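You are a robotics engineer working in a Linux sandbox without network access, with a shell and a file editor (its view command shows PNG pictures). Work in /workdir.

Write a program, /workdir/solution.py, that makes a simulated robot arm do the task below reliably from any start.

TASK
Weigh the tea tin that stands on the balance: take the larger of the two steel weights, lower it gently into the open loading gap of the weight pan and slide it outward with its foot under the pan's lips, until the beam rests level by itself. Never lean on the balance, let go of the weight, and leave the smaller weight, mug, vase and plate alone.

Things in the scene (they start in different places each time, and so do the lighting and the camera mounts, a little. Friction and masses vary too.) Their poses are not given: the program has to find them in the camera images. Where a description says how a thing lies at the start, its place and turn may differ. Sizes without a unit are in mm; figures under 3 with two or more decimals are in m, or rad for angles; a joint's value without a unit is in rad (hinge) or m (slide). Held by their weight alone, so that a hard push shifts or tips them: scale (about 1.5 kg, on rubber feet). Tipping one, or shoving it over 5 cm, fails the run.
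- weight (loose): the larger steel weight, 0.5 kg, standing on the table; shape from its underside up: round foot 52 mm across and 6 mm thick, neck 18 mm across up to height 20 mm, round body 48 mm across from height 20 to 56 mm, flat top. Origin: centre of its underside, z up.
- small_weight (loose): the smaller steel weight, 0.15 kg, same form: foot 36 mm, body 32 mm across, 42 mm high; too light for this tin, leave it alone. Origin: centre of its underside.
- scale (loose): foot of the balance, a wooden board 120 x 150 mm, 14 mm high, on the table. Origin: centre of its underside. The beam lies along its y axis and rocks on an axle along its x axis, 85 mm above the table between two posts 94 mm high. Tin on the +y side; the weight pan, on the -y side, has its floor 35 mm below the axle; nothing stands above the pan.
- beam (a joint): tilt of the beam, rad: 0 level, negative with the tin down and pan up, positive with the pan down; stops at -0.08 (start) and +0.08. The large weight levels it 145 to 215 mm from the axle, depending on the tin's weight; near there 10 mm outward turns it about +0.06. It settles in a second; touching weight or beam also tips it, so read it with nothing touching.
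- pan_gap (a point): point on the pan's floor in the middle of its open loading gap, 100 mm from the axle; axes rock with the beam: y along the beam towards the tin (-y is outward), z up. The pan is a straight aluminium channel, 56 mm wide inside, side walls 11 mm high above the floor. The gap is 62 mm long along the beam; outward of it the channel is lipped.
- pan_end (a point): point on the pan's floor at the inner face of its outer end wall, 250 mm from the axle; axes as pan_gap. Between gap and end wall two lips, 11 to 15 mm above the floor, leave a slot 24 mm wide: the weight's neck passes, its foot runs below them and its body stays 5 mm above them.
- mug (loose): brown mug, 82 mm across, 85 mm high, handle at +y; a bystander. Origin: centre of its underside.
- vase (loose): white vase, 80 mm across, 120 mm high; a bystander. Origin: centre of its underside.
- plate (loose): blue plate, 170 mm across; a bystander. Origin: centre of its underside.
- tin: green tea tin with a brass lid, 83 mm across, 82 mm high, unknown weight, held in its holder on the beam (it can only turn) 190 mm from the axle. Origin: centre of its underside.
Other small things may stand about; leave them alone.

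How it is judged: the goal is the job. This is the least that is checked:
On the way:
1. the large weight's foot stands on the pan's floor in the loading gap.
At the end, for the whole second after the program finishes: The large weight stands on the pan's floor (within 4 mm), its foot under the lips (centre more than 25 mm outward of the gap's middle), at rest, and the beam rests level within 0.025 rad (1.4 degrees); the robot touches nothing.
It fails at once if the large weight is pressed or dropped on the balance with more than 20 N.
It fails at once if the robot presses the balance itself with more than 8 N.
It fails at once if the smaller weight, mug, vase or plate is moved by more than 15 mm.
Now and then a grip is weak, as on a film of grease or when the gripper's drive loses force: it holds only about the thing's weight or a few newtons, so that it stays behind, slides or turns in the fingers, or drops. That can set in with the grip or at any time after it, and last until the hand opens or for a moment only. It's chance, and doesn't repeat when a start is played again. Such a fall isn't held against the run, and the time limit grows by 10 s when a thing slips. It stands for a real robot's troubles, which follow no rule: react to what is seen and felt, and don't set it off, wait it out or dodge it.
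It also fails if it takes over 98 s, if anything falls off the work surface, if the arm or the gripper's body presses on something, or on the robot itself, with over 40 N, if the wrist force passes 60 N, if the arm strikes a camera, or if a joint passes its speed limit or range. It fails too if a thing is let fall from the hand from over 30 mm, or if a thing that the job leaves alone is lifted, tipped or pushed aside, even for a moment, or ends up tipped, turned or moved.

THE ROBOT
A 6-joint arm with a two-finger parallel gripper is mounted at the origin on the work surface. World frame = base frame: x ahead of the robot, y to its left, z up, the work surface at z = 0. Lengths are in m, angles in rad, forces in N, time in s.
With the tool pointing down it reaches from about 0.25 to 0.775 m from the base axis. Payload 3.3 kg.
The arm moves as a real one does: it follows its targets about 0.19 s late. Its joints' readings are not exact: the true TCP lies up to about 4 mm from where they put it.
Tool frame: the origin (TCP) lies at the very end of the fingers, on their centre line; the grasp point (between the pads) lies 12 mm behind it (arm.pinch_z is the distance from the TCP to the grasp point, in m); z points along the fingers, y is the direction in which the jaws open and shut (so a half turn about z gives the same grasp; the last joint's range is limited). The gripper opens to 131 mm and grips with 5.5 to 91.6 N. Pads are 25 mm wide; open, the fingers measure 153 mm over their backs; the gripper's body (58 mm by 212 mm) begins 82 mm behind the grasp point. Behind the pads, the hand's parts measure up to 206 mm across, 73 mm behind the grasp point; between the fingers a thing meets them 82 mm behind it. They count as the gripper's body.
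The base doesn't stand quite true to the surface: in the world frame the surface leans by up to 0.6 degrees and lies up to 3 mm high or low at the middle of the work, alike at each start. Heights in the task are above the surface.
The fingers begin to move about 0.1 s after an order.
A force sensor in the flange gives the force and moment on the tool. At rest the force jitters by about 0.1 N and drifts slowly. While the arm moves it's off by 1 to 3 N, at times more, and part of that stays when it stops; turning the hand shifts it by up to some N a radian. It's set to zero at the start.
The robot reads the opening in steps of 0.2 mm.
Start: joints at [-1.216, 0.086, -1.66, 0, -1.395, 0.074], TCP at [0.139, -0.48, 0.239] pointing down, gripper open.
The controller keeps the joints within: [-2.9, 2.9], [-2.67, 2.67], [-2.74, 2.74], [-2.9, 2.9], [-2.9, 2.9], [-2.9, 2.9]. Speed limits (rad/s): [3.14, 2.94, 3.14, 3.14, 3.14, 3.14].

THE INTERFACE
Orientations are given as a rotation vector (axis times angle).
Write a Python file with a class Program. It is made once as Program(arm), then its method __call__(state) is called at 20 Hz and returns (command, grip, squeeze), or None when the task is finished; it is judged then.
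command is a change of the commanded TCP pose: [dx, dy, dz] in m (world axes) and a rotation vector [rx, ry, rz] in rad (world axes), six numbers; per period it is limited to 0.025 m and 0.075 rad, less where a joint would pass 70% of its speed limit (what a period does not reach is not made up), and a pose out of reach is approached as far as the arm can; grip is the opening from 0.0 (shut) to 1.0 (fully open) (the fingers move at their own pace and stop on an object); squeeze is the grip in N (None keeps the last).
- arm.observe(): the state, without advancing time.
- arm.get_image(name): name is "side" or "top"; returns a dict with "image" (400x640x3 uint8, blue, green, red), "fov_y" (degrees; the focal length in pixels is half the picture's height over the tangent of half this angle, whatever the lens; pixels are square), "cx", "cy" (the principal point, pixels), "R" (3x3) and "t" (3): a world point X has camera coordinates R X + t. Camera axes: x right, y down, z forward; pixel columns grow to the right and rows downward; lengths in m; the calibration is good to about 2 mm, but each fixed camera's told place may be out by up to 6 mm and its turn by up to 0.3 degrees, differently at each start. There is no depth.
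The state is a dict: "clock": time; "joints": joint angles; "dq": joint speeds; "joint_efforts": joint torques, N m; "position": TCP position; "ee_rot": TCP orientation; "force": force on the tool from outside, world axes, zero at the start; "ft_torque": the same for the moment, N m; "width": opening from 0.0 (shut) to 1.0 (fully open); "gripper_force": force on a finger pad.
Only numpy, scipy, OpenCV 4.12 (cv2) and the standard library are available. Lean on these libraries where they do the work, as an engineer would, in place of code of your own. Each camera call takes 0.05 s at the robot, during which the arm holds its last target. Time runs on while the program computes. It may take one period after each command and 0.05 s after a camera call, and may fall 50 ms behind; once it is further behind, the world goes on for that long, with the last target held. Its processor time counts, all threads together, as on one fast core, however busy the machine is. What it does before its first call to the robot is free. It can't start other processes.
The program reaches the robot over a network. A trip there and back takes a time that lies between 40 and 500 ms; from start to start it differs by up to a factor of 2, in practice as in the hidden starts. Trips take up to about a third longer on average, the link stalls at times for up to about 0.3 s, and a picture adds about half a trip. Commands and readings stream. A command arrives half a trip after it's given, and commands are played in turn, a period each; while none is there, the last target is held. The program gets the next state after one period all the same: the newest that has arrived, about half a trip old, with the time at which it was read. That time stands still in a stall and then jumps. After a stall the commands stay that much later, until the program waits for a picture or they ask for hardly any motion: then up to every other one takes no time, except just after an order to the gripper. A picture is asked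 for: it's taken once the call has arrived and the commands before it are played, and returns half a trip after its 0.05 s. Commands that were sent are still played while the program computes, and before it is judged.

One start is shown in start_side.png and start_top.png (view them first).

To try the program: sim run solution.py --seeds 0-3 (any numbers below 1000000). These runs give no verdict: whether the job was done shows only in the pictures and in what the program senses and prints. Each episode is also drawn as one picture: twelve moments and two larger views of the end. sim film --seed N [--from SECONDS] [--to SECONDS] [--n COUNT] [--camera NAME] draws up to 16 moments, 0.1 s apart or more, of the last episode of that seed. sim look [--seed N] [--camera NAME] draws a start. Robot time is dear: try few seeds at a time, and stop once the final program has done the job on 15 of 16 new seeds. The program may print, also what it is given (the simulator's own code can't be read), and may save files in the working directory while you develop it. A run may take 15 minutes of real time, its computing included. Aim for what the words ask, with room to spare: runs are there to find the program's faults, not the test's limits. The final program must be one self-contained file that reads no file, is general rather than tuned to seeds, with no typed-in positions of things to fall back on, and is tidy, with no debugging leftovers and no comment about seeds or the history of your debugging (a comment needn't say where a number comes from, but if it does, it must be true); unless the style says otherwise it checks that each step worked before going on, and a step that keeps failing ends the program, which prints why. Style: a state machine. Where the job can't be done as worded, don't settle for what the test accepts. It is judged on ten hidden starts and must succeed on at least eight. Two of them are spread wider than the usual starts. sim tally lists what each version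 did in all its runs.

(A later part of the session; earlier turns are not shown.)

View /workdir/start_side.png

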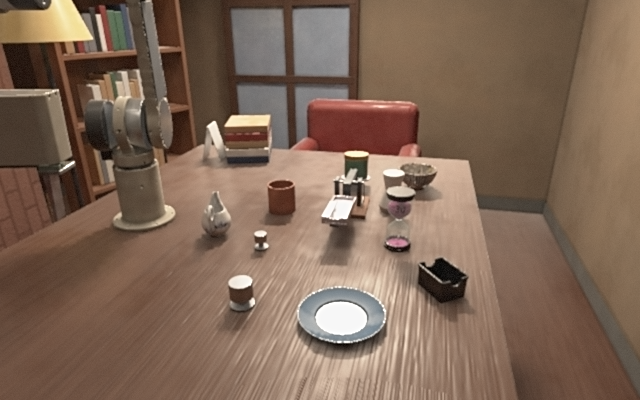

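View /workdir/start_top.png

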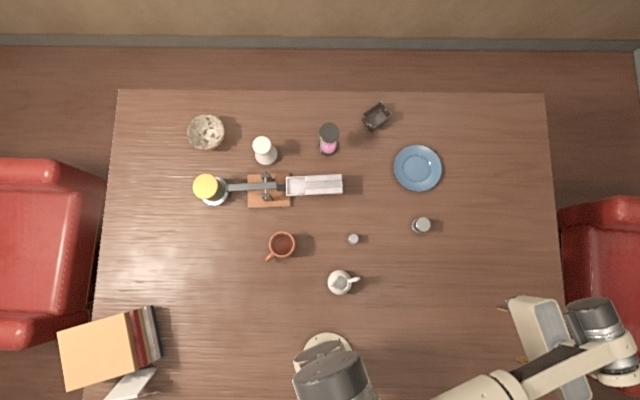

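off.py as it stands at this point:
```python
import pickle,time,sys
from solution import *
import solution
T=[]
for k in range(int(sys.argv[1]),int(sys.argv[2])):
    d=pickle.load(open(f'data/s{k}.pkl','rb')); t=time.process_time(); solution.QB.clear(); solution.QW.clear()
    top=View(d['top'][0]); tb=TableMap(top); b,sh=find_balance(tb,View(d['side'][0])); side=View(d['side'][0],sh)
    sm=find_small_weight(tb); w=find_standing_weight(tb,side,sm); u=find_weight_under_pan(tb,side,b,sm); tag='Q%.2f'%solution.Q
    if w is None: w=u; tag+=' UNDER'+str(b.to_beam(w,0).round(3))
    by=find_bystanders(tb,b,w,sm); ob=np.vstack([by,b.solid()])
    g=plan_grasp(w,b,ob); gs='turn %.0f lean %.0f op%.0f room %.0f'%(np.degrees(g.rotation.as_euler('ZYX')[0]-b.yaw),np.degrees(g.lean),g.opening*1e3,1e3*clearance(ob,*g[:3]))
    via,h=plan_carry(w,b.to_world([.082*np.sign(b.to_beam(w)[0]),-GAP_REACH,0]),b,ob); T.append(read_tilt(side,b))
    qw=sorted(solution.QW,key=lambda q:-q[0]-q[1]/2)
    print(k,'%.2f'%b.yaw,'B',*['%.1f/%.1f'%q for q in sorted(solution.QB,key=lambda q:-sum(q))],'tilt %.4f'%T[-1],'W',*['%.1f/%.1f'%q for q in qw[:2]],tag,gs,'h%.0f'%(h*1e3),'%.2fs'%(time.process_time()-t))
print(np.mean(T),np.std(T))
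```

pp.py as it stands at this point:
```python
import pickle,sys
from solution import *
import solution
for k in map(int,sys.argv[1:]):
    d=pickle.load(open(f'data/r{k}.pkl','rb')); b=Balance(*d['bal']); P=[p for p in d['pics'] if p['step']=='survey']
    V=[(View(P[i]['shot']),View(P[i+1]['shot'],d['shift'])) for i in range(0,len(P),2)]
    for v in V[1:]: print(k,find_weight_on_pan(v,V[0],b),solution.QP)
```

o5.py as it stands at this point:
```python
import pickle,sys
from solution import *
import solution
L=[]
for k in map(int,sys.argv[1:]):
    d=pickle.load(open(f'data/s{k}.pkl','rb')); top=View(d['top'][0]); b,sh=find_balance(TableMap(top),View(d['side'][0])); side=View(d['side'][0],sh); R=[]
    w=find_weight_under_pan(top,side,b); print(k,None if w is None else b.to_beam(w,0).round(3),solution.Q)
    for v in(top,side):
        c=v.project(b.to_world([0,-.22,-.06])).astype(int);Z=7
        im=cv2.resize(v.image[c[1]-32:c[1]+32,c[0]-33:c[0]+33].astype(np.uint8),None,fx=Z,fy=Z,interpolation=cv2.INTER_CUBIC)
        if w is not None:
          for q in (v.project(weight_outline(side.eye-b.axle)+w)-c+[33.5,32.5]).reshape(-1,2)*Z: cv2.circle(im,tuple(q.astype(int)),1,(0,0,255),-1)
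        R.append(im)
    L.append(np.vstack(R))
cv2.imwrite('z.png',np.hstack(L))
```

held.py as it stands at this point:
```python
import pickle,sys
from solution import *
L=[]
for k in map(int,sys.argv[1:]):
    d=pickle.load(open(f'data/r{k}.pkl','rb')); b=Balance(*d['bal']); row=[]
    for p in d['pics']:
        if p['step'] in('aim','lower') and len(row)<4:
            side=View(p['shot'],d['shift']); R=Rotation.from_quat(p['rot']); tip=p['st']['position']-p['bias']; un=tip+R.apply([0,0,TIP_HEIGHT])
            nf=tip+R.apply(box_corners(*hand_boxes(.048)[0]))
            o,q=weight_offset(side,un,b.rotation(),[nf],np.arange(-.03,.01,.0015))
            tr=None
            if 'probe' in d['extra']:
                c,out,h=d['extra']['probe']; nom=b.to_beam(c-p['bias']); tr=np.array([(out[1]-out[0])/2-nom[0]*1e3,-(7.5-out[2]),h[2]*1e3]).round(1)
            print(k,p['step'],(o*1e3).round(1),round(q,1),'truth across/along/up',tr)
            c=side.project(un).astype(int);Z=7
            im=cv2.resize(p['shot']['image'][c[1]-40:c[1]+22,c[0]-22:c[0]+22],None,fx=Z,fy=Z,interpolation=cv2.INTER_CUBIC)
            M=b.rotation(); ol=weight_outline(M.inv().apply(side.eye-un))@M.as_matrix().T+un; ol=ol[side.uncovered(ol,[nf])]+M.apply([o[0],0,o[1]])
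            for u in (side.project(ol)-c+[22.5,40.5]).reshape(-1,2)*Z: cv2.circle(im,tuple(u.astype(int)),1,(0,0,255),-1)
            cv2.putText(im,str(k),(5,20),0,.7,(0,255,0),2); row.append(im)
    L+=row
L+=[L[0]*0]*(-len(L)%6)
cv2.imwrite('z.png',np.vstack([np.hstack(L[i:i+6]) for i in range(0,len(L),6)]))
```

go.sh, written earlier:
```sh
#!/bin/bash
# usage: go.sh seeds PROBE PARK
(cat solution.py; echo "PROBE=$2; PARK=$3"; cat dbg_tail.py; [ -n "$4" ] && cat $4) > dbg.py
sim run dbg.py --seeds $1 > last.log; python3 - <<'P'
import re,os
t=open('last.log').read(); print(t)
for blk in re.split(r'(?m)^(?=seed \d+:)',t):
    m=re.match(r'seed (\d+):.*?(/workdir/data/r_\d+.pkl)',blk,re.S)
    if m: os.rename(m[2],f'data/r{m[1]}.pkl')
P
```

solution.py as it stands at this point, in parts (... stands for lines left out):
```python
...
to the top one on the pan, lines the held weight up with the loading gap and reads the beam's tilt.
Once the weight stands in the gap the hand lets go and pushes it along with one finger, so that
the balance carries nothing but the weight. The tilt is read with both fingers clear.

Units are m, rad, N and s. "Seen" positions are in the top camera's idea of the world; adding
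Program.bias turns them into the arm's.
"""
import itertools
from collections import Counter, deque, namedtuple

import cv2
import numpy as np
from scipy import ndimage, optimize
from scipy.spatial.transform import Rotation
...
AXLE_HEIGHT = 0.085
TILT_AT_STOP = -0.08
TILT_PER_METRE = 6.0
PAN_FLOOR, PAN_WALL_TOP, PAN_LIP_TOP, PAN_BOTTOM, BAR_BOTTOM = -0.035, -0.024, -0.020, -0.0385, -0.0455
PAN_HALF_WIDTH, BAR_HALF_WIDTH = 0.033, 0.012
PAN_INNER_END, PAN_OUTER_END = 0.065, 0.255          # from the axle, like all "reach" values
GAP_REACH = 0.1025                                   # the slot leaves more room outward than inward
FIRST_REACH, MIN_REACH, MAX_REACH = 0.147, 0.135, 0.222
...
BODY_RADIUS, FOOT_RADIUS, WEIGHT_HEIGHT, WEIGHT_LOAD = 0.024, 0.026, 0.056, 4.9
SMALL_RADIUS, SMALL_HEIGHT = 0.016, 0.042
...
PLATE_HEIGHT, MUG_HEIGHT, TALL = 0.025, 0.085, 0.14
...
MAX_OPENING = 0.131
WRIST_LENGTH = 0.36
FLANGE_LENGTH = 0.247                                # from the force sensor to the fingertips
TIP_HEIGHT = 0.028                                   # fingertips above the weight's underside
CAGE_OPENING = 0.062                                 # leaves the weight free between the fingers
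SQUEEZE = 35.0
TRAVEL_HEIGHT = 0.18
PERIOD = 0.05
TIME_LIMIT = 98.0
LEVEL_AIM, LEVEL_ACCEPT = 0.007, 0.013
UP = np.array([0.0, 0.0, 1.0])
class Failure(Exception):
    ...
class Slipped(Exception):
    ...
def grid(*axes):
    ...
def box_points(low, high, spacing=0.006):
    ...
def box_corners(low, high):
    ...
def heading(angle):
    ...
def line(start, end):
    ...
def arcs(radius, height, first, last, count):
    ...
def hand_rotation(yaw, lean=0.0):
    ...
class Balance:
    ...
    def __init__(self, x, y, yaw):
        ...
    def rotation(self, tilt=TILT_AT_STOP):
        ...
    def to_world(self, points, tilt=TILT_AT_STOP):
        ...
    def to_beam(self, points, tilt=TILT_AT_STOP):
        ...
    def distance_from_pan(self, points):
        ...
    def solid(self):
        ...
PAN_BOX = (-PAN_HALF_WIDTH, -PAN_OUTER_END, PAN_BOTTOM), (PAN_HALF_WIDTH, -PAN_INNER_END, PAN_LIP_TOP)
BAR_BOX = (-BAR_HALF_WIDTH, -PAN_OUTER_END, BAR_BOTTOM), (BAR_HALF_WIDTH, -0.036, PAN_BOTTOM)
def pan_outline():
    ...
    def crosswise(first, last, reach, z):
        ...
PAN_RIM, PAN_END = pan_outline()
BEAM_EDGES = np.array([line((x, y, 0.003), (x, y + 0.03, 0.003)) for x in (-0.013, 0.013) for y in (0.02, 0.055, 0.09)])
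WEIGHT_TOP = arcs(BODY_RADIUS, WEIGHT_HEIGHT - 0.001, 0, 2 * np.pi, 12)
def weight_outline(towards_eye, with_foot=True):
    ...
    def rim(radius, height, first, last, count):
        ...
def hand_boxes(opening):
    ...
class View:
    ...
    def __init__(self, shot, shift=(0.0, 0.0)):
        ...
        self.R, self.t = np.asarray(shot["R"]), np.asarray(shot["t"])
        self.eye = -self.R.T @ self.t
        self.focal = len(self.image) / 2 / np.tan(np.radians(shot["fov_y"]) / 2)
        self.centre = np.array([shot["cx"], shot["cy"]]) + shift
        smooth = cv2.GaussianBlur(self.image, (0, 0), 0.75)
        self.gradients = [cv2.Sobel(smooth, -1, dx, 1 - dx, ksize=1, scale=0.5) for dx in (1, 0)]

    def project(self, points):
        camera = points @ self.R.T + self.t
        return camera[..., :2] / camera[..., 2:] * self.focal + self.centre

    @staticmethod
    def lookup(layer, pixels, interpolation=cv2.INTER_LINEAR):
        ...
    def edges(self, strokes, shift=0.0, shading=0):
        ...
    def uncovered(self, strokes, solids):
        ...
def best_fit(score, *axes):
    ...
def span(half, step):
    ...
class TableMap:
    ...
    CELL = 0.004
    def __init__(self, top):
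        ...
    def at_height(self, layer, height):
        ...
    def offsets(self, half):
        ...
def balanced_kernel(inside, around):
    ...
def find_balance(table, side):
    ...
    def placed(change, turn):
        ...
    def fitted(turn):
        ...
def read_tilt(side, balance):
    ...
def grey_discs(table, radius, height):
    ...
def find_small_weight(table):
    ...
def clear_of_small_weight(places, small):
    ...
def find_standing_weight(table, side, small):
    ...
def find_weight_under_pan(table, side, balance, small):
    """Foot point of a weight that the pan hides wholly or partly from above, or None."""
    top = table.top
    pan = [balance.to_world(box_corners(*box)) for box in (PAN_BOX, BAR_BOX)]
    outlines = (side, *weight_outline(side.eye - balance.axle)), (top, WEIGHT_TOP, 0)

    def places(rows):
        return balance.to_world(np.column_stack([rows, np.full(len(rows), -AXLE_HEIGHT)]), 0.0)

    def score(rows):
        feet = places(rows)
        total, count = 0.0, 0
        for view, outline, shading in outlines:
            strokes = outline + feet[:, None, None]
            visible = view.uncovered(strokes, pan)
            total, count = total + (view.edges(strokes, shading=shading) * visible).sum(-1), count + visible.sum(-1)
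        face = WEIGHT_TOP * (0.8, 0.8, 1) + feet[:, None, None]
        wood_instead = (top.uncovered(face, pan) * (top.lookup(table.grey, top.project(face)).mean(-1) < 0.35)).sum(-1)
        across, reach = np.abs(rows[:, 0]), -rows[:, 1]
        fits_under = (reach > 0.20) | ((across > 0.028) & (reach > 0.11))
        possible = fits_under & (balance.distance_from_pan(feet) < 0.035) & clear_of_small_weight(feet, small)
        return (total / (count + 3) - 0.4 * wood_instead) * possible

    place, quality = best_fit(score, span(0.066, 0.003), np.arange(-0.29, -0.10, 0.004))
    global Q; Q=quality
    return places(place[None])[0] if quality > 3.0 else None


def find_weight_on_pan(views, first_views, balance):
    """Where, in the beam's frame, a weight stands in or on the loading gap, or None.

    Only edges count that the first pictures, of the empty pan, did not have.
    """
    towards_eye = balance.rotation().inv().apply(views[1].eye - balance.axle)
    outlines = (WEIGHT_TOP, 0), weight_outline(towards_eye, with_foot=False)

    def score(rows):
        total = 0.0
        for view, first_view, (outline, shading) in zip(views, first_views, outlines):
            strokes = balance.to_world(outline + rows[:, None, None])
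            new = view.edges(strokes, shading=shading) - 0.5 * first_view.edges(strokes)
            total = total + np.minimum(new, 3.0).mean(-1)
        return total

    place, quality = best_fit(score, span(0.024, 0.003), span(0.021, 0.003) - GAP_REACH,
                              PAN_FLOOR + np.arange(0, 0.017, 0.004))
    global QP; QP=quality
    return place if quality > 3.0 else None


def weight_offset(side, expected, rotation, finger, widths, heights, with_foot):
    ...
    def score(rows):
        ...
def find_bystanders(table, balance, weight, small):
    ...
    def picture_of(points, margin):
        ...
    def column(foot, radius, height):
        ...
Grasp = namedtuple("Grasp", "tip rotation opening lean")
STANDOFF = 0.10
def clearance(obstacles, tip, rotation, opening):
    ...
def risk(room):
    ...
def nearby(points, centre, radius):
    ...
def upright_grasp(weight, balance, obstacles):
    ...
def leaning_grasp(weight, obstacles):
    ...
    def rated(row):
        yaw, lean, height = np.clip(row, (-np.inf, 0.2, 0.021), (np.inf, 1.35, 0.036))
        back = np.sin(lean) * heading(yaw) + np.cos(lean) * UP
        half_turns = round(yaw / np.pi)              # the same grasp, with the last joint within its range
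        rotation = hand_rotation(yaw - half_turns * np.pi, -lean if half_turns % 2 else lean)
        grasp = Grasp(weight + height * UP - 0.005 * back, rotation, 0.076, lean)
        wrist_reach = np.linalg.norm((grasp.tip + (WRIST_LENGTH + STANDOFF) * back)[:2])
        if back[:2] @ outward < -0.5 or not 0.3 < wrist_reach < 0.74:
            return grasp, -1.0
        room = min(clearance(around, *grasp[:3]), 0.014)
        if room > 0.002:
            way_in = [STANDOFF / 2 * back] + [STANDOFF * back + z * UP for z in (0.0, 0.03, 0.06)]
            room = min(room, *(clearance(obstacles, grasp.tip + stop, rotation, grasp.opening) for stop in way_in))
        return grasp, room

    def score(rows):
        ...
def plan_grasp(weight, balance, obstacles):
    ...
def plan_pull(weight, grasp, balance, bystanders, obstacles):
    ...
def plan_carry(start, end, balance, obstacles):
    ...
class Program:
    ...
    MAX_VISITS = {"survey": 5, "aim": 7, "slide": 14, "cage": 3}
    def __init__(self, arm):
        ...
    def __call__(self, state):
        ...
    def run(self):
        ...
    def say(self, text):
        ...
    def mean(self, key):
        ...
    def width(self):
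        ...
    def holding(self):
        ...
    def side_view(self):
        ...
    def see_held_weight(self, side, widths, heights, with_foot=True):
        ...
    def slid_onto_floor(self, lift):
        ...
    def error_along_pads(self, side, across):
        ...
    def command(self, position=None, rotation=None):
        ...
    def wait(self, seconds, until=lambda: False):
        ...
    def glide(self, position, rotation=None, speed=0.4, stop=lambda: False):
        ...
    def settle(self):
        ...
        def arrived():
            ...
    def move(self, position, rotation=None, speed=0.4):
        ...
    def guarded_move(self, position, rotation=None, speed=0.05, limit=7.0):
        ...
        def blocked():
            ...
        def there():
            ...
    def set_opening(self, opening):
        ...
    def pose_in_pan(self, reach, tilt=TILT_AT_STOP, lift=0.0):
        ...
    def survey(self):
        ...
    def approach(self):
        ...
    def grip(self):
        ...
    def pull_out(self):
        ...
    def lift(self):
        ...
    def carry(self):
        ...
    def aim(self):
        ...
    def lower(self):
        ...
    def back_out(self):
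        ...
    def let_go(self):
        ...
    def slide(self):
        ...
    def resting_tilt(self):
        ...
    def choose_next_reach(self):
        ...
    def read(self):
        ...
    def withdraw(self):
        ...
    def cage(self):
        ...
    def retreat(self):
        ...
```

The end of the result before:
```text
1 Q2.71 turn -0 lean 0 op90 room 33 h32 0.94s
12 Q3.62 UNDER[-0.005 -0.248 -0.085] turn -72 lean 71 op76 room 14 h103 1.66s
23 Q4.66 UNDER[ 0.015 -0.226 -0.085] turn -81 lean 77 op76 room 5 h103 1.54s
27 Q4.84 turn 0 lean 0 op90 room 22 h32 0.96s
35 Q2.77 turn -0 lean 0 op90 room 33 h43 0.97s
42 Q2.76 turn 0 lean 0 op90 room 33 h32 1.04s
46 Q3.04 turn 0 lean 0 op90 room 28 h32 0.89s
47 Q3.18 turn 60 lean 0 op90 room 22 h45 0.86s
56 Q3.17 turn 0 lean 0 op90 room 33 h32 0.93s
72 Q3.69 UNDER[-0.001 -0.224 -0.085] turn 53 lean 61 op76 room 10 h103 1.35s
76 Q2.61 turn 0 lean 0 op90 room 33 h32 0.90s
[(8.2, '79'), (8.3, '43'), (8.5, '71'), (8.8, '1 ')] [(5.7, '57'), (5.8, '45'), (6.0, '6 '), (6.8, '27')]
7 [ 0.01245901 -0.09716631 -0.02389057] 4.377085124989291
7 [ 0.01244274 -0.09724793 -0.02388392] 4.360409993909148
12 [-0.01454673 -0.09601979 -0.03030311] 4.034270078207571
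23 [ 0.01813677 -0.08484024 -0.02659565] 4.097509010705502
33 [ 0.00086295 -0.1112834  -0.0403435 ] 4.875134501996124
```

```bash
cd /workdir; python3 - <<'E'
s=open('solution.py').read()
def rep(a,b):
    global s
    assert s.count(a)==1,(a,s.count(a)); s=s.replace(a,b)
rep("outlines = (side, *weight_outline(side.eye - balance.axle)), (top, WEIGHT_TOP, 0)","outlines = (side, weight_outline(side.eye - balance.axle)[0]), (top, WEIGHT_TOP)")
rep("for view, outline, shading in outlines:","for view, outline in outlines:")
rep("(view.edges(strokes, shading=shading) * visible)","(view.edges(strokes) * visible)")
rep("way_in = [STANDOFF / 2 * back] +","way_in = [0 * back, STANDOFF / 2 * back] +")
rep("""            new = view.edges(strokes, shading=shading) - 0.5 * first_view.edges(strokes)
            total = total + np.minimum(new, 3.0).mean(-1)
""","""            total = total + np.minimum(view.edges(strokes, shading=shading), change.edges(strokes)).mean(-1)
""")
rep("for view, first_view, (outline, shading) in zip(views, first_views, outlines):","for view, change, (outline, shading) in zip(views, changes, outlines):")
rep("    towards_eye = balance.rotation().inv()","    changes = [view.change_since(first) for view, first in zip(views, first_views)]\n    towards_eye = balance.rotation().inv()")
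rep("    def project(self",'''    def change_since(self, earlier):
        """A view whose edges are those that came or went since an earlier picture."""
        change = copy.copy(self)
        change.gradients = [now - then for now, then in zip(self.gradients, earlier.gradients)]
        return change

    def project(self''')
rep("import itertools","import copy\nimport itertools")
rep("return place if quality > 3.0 else None","return place if quality > 6.0 else None")
open('solution.py','w').write(s)
E
for k in 12 23 72; do python3 off.py $k $((k+1)) | head -1| cut -d' ' -f1,11-; done; python3 pp.py 7 12 23 33
cat > inj2.py <<'E'

_Q=Program
class Program(_Q):
    n=0
    def lower(s):
        s.n+=1
        if s.n>1: return (yield from super().lower())
        yield from s.glide(s.position-.008*UP,speed=.02); yield from s.wait(.5); print('INJECT left in gap')
        return s.retreat
E
./go.sh 34,38 False False inj2.py; (cat inj.py; echo "MODE=0") > inj_m.py; ./go.sh 35 False False inj_m.py;  (cat inj.py; echo "MODE=2") > inj_m.py; ./go.sh 36,37 False False inj_m.py
```

```text
12 Q3.62 UNDER[-0.005 -0.248 -0.085] turn -74 lean 74 op76 room 14 h103 1.62s
23 Q4.86 UNDER[ 0.015 -0.226 -0.085] turn -81 lean 75 op76 room 14 h103 1.66s
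72 Q3.69 UNDER[-0.001 -0.224 -0.085] turn 53 lean 61 op76 room 10 h103 1.51s
7 None 1.343559533231919
7 None 1.2860589119839614
12 None 1.4601065958142412
23 None 1.5975197621958872
33 [ 0.00873686 -0.08365541 -0.03897188] 10.414822398137169
seed 34: ran (42.12 s, 0.32 s of it while the program computed)
  peaks (forces smoothed over 0.04 s; joint_speed as a share of its limit): {'wrist_N': 5.84, 'joint_speed': 0.38}
  printed:
      0.0 s  balance at [0.541 0.107], turned +0.18
      0.0 s  weight at [ 0.44  -0.246  0.   ]
      8.9 s  gripped; the weight stood -5.8 mm off centre
     13.7 s  the weight hangs +1.3 mm across and +2.0 mm up in the hand (5.6)
    INJECT left in gap
    on pan [-0.00101792 -0.09860523 -0.0354628 ] 10.976492411143678
     21.5 s  the weight stands in the loading gap
     34.0 s  weight at 147.0 mm: tilt -0.033
     37.5 s  weight at 152.0 mm: tilt -0.002
     40.4 s  done: the beam rests at -0.001 with the weight 152 mm from the axle
    /workdir/data/r_221038336674.pkl
seed 38: ran (49.81 s, 0.38 s of it while the program computed)
  peaks (forces smoothed over 0.04 s; joint_speed as a share of its limit): {'wrist_N': 5.84, 'joint_speed': 0.41}
  printed:
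      0.0 s  balance at [0.485 0.125], turned +0.17
      0.0 s  weight at [ 0.371 -0.362  0.   ]
      9.1 s  gripped; the weight stood +1.6 mm off centre
     15.1 s  the weight hangs +0.8 mm across and -1.7 mm up in the hand (5.6)
    INJECT left in gap
    on pan [-7.27827372e-05 -9.48262514e-02 -3.68728946e-02] 11.19060238315305
     22.9 s  the weight stands in the loading gap
     34.5 s  weight at 147.0 mm: tilt -0.080
     37.8 s  weight at 162.0 mm: tilt -0.080
     41.7 s  weight at 177.0 mm: tilt -0.037
     45.2 s  weight at 182.6 mm: tilt -0.005
     48.1 s  done: the beam rests at -0.005 with the weight 183 mm from the axle
    /workdir/data/r_221046726190.pkl
seed 34 drawn, picture: /workdir/pics/film_97_34.png
seed 38 drawn, picture: /workdir/pics/film_97_38.png
2 run

seed 35: ran (26.12 s, 1.5 s of it while the program computed)
  peaks (forces smoothed over 0.04 s; joint_speed as a share of its limit): {'wrist_N': 6.04, 'joint_speed': 0.31}
  printed:
      0.0 s  balance at [0.534 0.035], turned +0.32
      0.0 s  weight at [ 0.437 -0.366  0.   ]
      8.9 s  gripped; the weight stood -3.3 mm off centre
    INJECT 0 13.4167
     13.9 s  the weight hangs -12.0 mm across and -16.8 mm up in the hand (4.4)
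     14.7 s  the weight slipped out of the fingers
    on pan None 1.3752609174270383
     19.4 s  the large weight is not to be seen standing anywhere
    on pan None 1.28382450510472
     20.9 s  the large weight is not to be seen standing anywhere
    on pan None 1.3500403703394743
     22.4 s  the large weight is not to be seen standing anywhere
    on pan None 1.227072031816161
     23.9 s  the large weight is not to be seen standing anywhere
     23.9 s  giving up: the step 'survey' keeps failing
    /workdir/data/r_221100706012.pkl
seed 35 drawn, picture: /workdir/pics/film_98_35.png
1 run

seed 36: ran (37.33 s, 0.21 s of it while the program computed)
  peaks (forces smoothed over 0.04 s; joint_speed as a share of its limit): {'wrist_N': 5.77, 'joint_speed': 0.39}
  printed:
      0.0 s  balance at [0.588 0.01 ], turned +0.04
      0.0 s  weight at [ 0.42  -0.012  0.   ]
      9.0 s  gripped; the weight stood -2.0 mm off centre
     13.0 s  the weight hangs +0.0 mm across and -3.0 mm up in the hand (4.6)
    INJECT 2 15.2833
     15.8 s  touched down +18.6 mm from where the floor should be
    floor/rim 6.949239979522251 4.1967887198472855
     21.5 s  weight at 147.0 mm: tilt -0.081
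     25.4 s  weight at 162.0 mm: tilt -0.067
     29.2 s  weight at 172.1 mm: tilt -0.009
     32.5 s  weight at 173.4 mm: tilt -0.001
     35.5 s  done: the beam rests at +0.001 with the weight 173 mm from the axle
    /workdir/data/r_221160811100.pkl
seed 37: ran (34.08 s, 0.22 s of it while the program computed)
  peaks (forces smoothed over 0.04 s; joint_speed as a share of its limit): {'wrist_N': 6.16, 'joint_speed': 0.29}
  printed:
      0.0 s  balance at [0.659 0.155], turned +0.21
      0.0 s  weight at [ 0.502 -0.112  0.   ]
      8.5 s  gripped; the weight stood -3.1 mm off centre
     12.6 s  the weight hangs +2.2 mm across and -2.6 mm up in the hand (3.7)
    INJECT 2 14.6417
     15.0 s  touched down +18.7 mm from where the floor should be
    floor/rim 5.103701520340936 3.4302641960649938
     20.4 s  weight at 147.0 mm: tilt -0.078
     23.7 s  weight at 162.0 mm: tilt -0.051
     27.0 s  weight at 169.6 mm: tilt -0.007
     29.7 s  weight at 170.7 mm: tilt -0.001
     32.4 s  done: the beam rests at -0.001 with the weight 171 mm from the axle
    /workdir/data/r_221161520122.pkl
seed 36 drawn, picture: /workdir/pics/film_100_36.png
seed 37 drawn, picture: /workdir/pics/film_100_37.png
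2 run
```

```bash
cd /workdir; python3 - <<'E'
import pickle,cv2
from solution import *
d=pickle.load(open('data/r35.pkl','rb')); b=Balance(*d['bal']); P=[p for p in d['pics'] if p['step']=='survey'][2:4]; R=[]
for p in P:
    v=View(p['shot']); c=v.project(b.to_world([-.07,-.12,-.05])).astype(int); R.append(cv2.resize(p['shot']['image'][c[1]-55:c[1]+55,c[0]-70:c[0]+70],None,fx=6,fy=6,interpolation=cv2.INTER_CUBIC))
cv2.imwrite('z2.png',np.hstack(R))
E
python3 o5.py 12 2>&1 | tail -1; python3 held.py 36 37 2>&1 | tail -1; sim film --seed 35 --from 13.3 --to 15 --n 12 --camera side
```

View /workdir/z2.png

```text
TypeError: find_weight_under_pan() missing 1 required positional argument: 'small'
TypeError: weight_offset() missing 2 required positional arguments: 'heights' and 'with_foot'
picture: /workdir/pics/part_1_35.png
```

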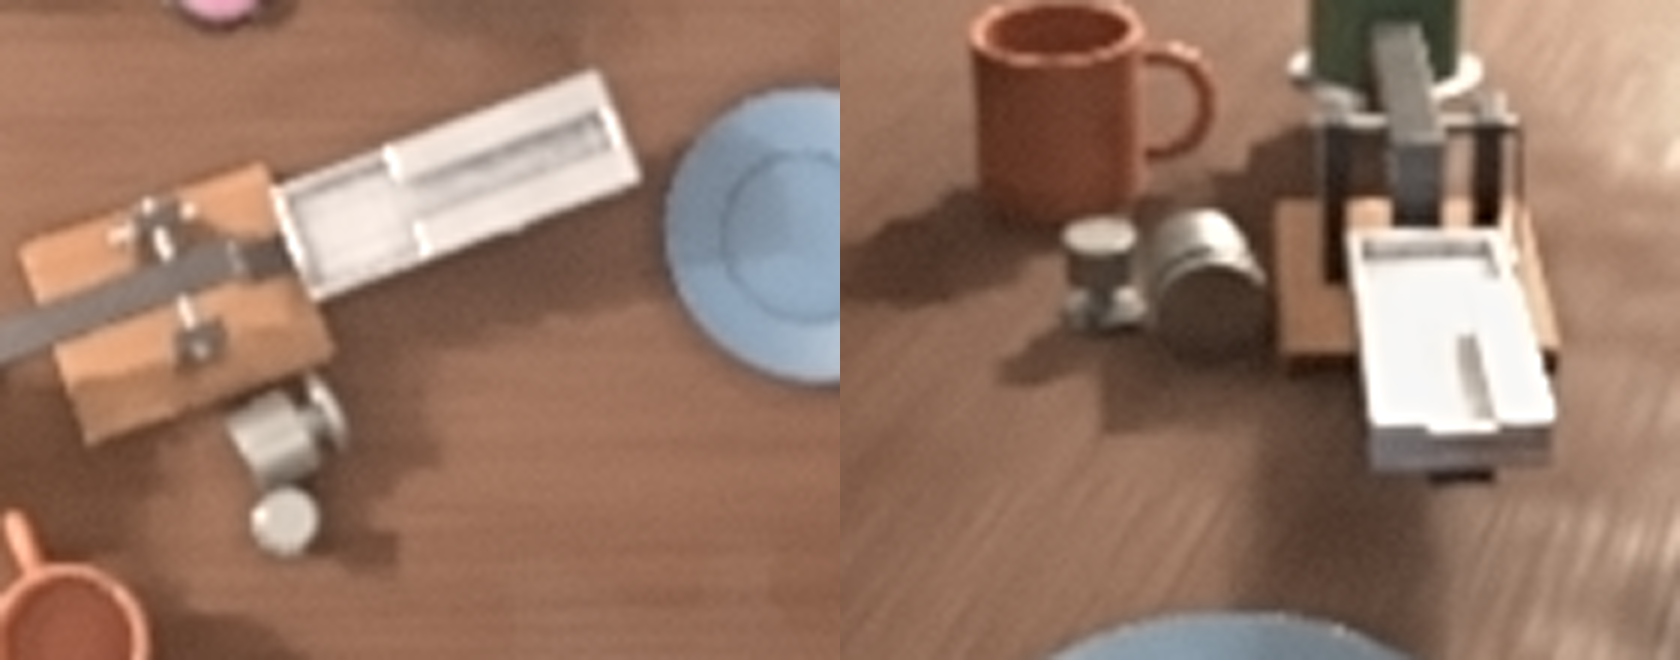

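```bash
cd /workdir; cat > st.py <<'E'
import pickle,sys,numpy as np,itertools
for k in sys.argv[1:]:
    d=pickle.load(open(f'data/r{k}.pkl','rb')); G=[(n,list(g)) for n,g in itertools.groupby(d['log'],lambda l:l['step'])]; o=[]
    for i,(n,g) in enumerate(G):
        F=np.array([l['force'] for l in g])
        if n=='grip':
            m0=np.mean([l['ft_torque'] for l in g[3:8]],0); gf=[l for l in g if l['gripper_force']>0]; mm=[l for l in g[8:] if np.linalg.norm(l['ft_torque']-m0)>.12]
            o.append('grip gf %s mom %s'%([(round(l['width']*131,1),round(l['gripper_force'],1)) for l in gf[:2]],[(round(l['width']*131,1),round(float(np.linalg.norm(l['ft_torque']-m0)),2)) for l in mm[:2]]))
        if n=='lower' and i+1<len(G):
            F2=np.array([l['force'] for l in G[i+1][1]]); b=F[:5].mean(0); o.append('noise %.1f touch %.1f'%((F[:-12,2]-b[2]).max() if len(F)>14 else -1,(F2[:,2]-b[2]).max()))
    dev=[np.linalg.norm(np.array([l['force'] for l in g])-g[0]['force'],axis=1).max() for n,g in G if n=='slide']
    print(k,*o,'push %.1f'%max(dev,default=0))
E
python3 st.py 4 5 6 7 12 23 31 32 34 36 37 38
```

```text
4 grip gf [(47.7, 12.4)] mom [(47.7, 0.18)] noise 7.2 touch 4.9 push 3.8
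5 grip gf [(49.5, 0.4), (48.6, 0.7)] mom [(49.5, 0.17), (48.6, 0.31)] noise 5.9 touch 5.6 push 4.1
6 grip gf [(56.3, 0.9), (55.2, 1.0)] mom [(56.3, 0.37), (55.2, 0.44)] noise 5.9 touch 5.6 push 4.1
7 grip gf [(53.9, 0.0), (53.4, 0.9)] mom [(53.4, 0.47), (51.9, 0.25)] grip gf [(47.8, 0.8)] mom [(47.8, 0.38)] grip gf [(48.8, 0.7), (47.8, 0.5)] mom [(48.8, 0.33), (47.8, 0.22)] noise 7.2 touch 5.5 push 3.6
12 grip gf [(54.7, 0.5), (54.1, 0.5)] mom [(54.7, 0.24), (54.1, 0.26)] grip gf [(48.0, 0.3), (47.3, 26.8)] mom [(47.3, 0.26)] noise 0.8 touch 8.5 push 2.9
23 grip gf [(51.7, 0.5), (50.8, 0.3)] mom [(51.7, 0.19), (49.7, 0.17)] grip gf [(65.0, 0.4), (64.1, 0.4)] mom [(65.0, 0.14), (64.1, 0.17)] noise 0.5 touch 7.9 push 4.8
31 grip gf [(54.1, 0.4), (54.1, 0.4)] mom [(54.1, 0.19), (54.1, 0.19)] noise 2.2 touch 3.6 noise 1.1 touch 10.0 push 3.5
32 grip gf [(61.2, 0.3), (60.6, 0.6)] mom [(61.2, 0.17), (60.6, 0.27)] noise -1.0 touch 4.9 noise -1.0 touch 4.4 noise 0.9 touch 10.0 noise 1.0 touch 8.4 push 3.9
34 grip gf [(59.3, 1.1), (58.0, 0.6)] mom [(59.3, 0.52), (58.0, 0.3)] noise 0.2 touch 4.7 push 2.6
36 grip gf [(51.4, 0.9), (50.3, 0.8)] mom [(51.4, 0.41), (50.3, 0.41)] noise -1.0 touch 6.8 push 4.4
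37 grip gf [(55.8, 0.1), (54.7, 0.3)] mom [(53.6, 0.16), (52.7, 0.17)] noise -1.0 touch 6.1 push 3.0
38 grip gf [(50.8, 0.8), (49.7, 0.6)] mom [(50.8, 0.32), (49.7, 0.25)] noise 0.4 touch 5.8 push 3.0
```

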